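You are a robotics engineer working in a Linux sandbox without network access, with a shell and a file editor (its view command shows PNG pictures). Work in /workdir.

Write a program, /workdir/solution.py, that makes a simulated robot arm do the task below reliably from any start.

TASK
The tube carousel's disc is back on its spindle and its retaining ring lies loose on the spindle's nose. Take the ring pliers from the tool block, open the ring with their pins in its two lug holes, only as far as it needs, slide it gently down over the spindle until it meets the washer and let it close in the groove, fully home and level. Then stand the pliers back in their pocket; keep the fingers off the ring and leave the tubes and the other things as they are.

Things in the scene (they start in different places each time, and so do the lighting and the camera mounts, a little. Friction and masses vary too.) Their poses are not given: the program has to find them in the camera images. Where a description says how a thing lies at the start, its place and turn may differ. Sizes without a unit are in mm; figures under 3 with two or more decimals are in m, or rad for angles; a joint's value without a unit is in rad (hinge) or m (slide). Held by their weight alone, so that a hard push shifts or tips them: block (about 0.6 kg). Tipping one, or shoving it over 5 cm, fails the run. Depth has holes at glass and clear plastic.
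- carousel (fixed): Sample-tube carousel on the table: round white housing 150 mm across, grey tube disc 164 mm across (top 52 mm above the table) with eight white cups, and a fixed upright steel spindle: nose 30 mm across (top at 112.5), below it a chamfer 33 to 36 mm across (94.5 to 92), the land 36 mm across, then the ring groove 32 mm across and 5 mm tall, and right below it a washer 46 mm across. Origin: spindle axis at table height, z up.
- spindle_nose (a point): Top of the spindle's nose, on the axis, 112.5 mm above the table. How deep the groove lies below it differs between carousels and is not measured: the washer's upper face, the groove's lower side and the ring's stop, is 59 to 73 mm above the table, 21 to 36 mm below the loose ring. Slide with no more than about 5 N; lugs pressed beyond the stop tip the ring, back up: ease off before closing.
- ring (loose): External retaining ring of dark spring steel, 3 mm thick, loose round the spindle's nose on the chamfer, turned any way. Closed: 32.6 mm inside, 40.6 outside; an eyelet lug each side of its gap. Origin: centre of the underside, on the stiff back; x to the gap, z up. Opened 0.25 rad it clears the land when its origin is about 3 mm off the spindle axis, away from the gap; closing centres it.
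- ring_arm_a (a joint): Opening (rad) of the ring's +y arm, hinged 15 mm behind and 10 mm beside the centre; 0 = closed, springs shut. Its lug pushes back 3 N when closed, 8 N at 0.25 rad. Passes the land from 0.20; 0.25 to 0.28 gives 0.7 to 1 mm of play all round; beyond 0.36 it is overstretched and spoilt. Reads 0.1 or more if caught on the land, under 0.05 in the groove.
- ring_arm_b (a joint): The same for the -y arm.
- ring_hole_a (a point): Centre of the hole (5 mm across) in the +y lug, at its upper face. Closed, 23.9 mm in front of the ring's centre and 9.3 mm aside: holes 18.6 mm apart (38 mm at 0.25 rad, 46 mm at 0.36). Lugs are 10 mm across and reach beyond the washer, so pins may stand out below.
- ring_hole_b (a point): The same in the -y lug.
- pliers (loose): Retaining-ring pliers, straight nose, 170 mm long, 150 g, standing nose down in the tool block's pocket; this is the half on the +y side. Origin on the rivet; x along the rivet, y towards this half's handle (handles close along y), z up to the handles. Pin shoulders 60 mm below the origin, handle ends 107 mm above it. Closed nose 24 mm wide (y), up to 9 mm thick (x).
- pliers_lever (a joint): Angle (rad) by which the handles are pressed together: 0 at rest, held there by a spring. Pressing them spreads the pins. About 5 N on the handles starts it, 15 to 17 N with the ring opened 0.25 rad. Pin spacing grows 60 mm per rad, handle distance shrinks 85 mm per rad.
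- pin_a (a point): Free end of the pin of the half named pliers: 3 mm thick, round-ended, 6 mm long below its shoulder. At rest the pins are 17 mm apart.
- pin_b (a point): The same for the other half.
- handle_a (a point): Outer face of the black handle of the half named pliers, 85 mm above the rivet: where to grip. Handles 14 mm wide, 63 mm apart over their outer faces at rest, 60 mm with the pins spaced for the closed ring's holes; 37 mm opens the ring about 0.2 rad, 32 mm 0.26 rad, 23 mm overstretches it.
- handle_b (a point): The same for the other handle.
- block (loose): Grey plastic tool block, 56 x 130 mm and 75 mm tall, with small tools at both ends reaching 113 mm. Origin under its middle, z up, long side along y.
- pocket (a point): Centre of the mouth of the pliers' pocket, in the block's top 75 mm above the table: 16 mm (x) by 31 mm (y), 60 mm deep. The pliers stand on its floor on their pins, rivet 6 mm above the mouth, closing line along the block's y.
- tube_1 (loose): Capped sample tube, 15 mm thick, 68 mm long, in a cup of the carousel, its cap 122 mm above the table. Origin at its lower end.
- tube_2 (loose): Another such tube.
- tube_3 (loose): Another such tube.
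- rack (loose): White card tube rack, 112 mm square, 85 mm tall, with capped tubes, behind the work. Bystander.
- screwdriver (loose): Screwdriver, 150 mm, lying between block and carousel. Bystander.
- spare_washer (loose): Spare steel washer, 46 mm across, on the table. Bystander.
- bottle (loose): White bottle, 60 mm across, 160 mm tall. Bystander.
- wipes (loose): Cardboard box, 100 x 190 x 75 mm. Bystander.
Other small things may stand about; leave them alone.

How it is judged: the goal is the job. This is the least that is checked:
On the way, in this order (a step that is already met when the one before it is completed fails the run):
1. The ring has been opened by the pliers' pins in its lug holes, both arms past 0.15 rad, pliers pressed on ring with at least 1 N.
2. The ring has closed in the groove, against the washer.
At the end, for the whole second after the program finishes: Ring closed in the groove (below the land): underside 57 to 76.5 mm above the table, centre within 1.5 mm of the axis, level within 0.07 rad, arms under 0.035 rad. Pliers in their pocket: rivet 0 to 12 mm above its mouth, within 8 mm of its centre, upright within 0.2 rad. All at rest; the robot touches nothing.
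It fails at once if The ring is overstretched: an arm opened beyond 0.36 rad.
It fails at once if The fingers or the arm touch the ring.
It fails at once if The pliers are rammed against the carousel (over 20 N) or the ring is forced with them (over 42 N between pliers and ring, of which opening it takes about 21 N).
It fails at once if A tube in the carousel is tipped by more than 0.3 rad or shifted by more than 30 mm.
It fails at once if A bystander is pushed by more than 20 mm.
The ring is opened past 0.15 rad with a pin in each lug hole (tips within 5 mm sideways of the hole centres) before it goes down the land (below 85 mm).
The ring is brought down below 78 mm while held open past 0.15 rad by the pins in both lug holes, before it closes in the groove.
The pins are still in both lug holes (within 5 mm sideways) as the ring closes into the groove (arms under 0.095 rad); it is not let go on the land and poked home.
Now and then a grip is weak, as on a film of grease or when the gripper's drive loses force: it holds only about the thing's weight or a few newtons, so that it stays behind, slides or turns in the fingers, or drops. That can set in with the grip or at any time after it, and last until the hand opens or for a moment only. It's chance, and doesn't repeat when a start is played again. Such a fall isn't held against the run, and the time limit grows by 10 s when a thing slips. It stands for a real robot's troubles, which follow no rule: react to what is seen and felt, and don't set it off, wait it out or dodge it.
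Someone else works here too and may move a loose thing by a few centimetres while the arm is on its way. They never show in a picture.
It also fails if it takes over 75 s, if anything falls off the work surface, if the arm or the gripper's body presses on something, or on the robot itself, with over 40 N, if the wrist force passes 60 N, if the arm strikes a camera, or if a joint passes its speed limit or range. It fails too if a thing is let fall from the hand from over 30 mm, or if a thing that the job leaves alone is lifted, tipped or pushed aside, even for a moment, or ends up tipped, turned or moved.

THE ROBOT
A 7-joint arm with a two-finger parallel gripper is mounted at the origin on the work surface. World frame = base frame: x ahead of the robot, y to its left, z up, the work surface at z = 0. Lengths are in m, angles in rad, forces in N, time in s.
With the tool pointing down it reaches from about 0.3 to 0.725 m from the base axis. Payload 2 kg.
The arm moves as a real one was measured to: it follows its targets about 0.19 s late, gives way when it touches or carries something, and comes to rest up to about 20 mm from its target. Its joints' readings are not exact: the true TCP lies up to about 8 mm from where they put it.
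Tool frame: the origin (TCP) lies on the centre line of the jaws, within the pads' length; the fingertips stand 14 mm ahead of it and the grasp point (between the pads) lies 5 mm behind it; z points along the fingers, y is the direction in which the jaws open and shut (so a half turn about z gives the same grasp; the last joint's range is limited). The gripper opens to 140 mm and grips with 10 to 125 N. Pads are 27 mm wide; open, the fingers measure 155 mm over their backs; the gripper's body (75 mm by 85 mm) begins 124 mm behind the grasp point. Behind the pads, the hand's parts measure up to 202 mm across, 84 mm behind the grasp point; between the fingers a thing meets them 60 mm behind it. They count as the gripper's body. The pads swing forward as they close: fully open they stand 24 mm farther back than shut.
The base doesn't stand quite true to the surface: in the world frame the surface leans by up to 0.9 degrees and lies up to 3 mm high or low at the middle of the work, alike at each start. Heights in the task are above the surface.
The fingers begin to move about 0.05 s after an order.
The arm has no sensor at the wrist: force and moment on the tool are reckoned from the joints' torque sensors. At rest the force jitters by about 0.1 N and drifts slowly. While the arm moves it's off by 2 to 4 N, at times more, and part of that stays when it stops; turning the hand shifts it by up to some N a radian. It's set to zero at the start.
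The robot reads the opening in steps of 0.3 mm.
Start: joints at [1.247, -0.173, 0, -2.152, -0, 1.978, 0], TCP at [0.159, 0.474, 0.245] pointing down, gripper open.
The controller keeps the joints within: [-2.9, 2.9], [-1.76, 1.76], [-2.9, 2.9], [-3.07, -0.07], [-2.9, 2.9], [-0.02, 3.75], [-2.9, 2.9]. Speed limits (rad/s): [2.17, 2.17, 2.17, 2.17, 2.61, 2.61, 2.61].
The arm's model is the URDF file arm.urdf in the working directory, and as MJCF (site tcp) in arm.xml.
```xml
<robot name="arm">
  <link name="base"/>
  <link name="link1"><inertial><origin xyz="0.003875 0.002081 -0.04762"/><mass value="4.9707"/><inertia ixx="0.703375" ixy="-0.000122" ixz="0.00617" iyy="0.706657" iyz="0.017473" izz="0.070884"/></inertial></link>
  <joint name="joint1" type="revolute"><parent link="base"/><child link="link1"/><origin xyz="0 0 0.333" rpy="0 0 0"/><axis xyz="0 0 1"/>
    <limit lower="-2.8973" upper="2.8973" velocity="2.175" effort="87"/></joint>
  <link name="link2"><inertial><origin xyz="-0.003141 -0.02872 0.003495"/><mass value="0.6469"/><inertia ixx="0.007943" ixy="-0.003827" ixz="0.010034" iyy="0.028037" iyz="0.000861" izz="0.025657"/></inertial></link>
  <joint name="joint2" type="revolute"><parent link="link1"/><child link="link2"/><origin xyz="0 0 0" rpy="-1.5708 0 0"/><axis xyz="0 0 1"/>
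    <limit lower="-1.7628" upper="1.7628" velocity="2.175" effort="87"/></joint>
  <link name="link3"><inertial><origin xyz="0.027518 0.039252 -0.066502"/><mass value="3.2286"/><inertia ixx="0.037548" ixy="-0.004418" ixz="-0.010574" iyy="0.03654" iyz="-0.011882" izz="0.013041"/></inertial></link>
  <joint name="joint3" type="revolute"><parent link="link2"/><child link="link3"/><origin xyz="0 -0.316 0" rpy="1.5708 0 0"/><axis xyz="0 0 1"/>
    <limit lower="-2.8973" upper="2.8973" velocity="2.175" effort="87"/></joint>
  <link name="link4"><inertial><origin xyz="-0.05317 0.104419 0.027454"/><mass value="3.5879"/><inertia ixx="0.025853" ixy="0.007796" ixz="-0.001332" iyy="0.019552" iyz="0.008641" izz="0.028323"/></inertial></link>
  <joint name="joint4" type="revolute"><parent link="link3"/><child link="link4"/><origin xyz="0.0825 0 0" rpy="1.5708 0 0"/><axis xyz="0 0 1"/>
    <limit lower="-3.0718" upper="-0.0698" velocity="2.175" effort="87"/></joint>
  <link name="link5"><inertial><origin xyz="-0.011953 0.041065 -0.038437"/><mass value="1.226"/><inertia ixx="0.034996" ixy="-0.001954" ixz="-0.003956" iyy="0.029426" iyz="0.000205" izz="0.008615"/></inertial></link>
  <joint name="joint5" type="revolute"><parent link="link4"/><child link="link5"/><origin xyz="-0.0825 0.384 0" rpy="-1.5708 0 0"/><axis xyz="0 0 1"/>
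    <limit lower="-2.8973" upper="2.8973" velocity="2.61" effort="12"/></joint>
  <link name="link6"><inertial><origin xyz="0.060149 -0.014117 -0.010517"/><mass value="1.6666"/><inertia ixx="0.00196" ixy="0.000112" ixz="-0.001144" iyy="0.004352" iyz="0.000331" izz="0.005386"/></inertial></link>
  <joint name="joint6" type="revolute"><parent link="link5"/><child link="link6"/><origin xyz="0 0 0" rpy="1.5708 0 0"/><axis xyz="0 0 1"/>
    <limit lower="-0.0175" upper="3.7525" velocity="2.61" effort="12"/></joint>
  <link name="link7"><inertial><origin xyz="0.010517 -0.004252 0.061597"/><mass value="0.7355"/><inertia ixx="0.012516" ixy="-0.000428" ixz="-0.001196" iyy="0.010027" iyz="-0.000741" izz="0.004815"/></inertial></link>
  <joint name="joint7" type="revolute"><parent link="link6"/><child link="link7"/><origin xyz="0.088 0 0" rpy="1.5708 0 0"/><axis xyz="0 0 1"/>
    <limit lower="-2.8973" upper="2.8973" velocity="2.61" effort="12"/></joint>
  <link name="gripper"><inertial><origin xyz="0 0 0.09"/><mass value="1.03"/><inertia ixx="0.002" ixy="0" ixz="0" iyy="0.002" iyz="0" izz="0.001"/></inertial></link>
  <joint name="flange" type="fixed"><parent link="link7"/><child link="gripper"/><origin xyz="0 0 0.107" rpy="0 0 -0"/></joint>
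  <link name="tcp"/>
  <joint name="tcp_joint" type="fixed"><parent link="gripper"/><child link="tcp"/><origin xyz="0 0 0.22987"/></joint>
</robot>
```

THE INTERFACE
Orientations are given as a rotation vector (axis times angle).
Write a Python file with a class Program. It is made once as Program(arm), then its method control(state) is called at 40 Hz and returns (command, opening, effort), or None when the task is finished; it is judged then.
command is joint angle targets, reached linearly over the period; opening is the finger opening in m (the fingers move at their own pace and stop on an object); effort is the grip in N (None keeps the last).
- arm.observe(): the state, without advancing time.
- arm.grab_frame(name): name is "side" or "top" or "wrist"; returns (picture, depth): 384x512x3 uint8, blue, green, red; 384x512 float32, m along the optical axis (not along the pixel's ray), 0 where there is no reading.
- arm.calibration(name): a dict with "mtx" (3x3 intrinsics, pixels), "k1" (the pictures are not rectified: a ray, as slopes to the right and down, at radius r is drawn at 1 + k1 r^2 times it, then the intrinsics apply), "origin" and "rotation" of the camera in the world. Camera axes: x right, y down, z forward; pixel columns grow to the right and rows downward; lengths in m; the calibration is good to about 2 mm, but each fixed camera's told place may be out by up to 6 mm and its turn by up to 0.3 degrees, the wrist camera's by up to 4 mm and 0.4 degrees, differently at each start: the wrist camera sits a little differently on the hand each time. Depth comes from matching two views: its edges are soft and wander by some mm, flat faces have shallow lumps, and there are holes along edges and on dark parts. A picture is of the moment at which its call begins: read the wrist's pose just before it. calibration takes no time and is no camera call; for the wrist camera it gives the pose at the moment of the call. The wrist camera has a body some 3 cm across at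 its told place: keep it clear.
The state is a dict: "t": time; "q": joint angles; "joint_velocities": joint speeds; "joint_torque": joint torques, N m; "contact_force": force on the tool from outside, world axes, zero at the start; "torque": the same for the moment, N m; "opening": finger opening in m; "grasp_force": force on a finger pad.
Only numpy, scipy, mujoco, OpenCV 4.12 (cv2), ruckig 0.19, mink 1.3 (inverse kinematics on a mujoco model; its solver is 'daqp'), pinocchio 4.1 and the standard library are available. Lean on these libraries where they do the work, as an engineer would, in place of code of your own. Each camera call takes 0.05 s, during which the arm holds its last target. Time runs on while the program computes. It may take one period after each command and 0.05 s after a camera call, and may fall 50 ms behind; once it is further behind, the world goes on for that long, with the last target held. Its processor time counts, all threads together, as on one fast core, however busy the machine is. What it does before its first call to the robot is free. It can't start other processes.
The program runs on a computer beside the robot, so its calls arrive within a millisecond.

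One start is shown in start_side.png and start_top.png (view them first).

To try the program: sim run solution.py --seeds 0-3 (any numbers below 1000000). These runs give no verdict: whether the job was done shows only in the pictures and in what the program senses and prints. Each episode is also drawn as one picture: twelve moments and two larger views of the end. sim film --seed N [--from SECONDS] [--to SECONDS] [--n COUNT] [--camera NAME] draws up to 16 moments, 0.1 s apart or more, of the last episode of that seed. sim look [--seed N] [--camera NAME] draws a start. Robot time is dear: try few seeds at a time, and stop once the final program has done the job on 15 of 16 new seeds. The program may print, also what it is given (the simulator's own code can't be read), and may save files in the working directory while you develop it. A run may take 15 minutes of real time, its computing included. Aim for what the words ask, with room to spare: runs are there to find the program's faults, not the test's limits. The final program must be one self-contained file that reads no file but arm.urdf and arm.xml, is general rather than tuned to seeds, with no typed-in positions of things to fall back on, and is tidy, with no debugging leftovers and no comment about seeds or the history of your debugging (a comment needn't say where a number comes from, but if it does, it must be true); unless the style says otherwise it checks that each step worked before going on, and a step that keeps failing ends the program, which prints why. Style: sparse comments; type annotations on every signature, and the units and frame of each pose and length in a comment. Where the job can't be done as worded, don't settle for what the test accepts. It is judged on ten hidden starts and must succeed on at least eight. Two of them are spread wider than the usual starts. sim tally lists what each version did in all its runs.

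View /workdir/start_side.png

View /workdir/start_top.png

```bash
cd /workdir; ls -la; cat arm.xml; sim --help; nproc; python -V
```

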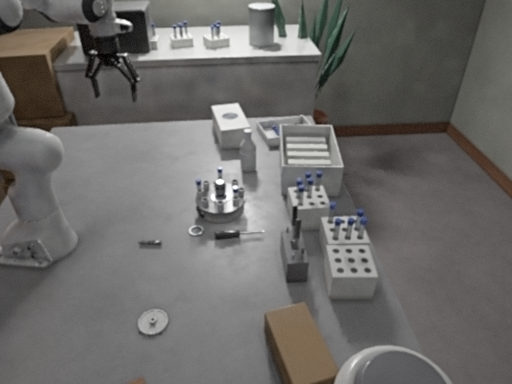

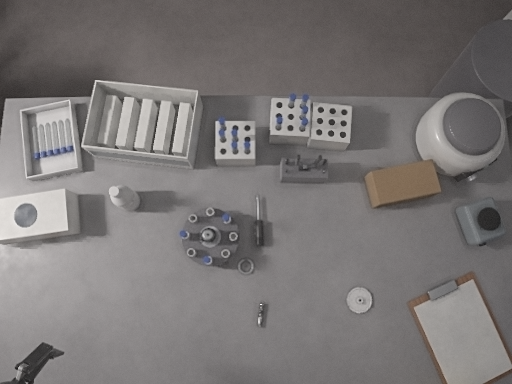

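```text
total 496
drwxr-xr-x  3 agent agent   4096 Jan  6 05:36 .
drwxr-xr-x 23 root  root    4096 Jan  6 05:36 ..
-rw-r--r--  1 agent agent   3564 Jan  1  1970 arm.urdf
-rw-r--r--  1 agent agent   2535 Jan  1  1970 arm.xml
drwxr-xr-x  2 agent agent   4096 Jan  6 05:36 pics
-rw-r--r--  1 agent agent 247267 Jan  1  1970 start_side.png
-rw-r--r--  1 agent agent 237106 Jan  1  1970 start_top.png
<mujoco model="arm">
  <compiler angle="radian" eulerseq="XYZ"/>
  <worldbody>
    <body name="link1" pos="0 0 0.333" euler="0 0 0">
      <joint name="joint1" axis="0 0 1" range="-2.8973 2.8973" armature="0.254"/>
      <inertial pos="0.003875 0.002081 -0.04762" mass="4.9707" fullinertia="0.703375 0.706657 0.070884 -0.000122 0.00617 0.017473"/>
      <body name="link2" pos="0 0 0" euler="-1.5708 0 0">
        <joint name="joint2" axis="0 0 1" range="-1.7628 1.7628" armature="0.169"/>
        <inertial pos="-0.003141 -0.02872 0.003495" mass="0.6469" fullinertia="0.007943 0.028037 0.025657 -0.003827 0.010034 0.000861"/>
        <body name="link3" pos="0 -0.316 0" euler="1.5708 0 0">
          <joint name="joint3" axis="0 0 1" range="-2.8973 2.8973" armature="0.118"/>
          <inertial pos="0.027518 0.039252 -0.066502" mass="3.2286" fullinertia="0.037548 0.03654 0.013041 -0.004418 -0.010574 -0.011882"/>
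          <body name="link4" pos="0.0825 0 0" euler="1.5708 0 0">
            <joint name="joint4" axis="0 0 1" range="-3.0718 -0.0698" armature="0.106"/>
            <inertial pos="-0.05317 0.104419 0.027454" mass="3.5879" fullinertia="0.025853 0.019552 0.028323 0.007796 -0.001332 0.008641"/>
            <body name="link5" pos="-0.0825 0.384 0" euler="-1.5708 0 0">
              <joint name="joint5" axis="0 0 1" range="-2.8973 2.8973" armature="0.0643"/>
              <inertial pos="-0.011953 0.041065 -0.038437" mass="1.226" fullinertia="0.034996 0.029426 0.008615 -0.001954 -0.003956 0.000205"/>
              <body name="link6" pos="0 0 0" euler="1.5708 0 0">
                <joint name="joint6" axis="0 0 1" range="-0.0175 3.7525" armature="0.0464"/>
                <inertial pos="0.060149 -0.014117 -0.010517" mass="1.6666" fullinertia="0.00196 0.004352 0.005386 0.000112 -0.001144 0.000331"/>
                <body name="link7" pos="0.088 0 0" euler="1.5708 0 0">
                  <joint name="joint7" axis="0 0 1" range="-2.8973 2.8973" armature="0.0324"/>
                  <inertial pos="0.010517 -0.004252 0.061597" mass="0.7355" fullinertia="0.012516 0.010027 0.004815 -0.000428 -0.001196 -0.000741"/>
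                  <body name="gripper" pos="0 0 0.107" euler="0 0 -0">
                    <inertial pos="0 0 0.090" mass="1.03" diaginertia="0.002 0.002 0.001"/>
                    <site name="tcp" pos="0 0 0.22987"/>
                  </body>
                </body>
              </body>
            </body>
          </body>
        </body>
      </body>
    </body>
  </worldbody>
</mujoco>usage: sim [-h] {run,look,film,tally} ...

positional arguments:
  {run,look,film,tally}

options:
  -h, --help            show this help message and exit
4
Python 3.13.15
```

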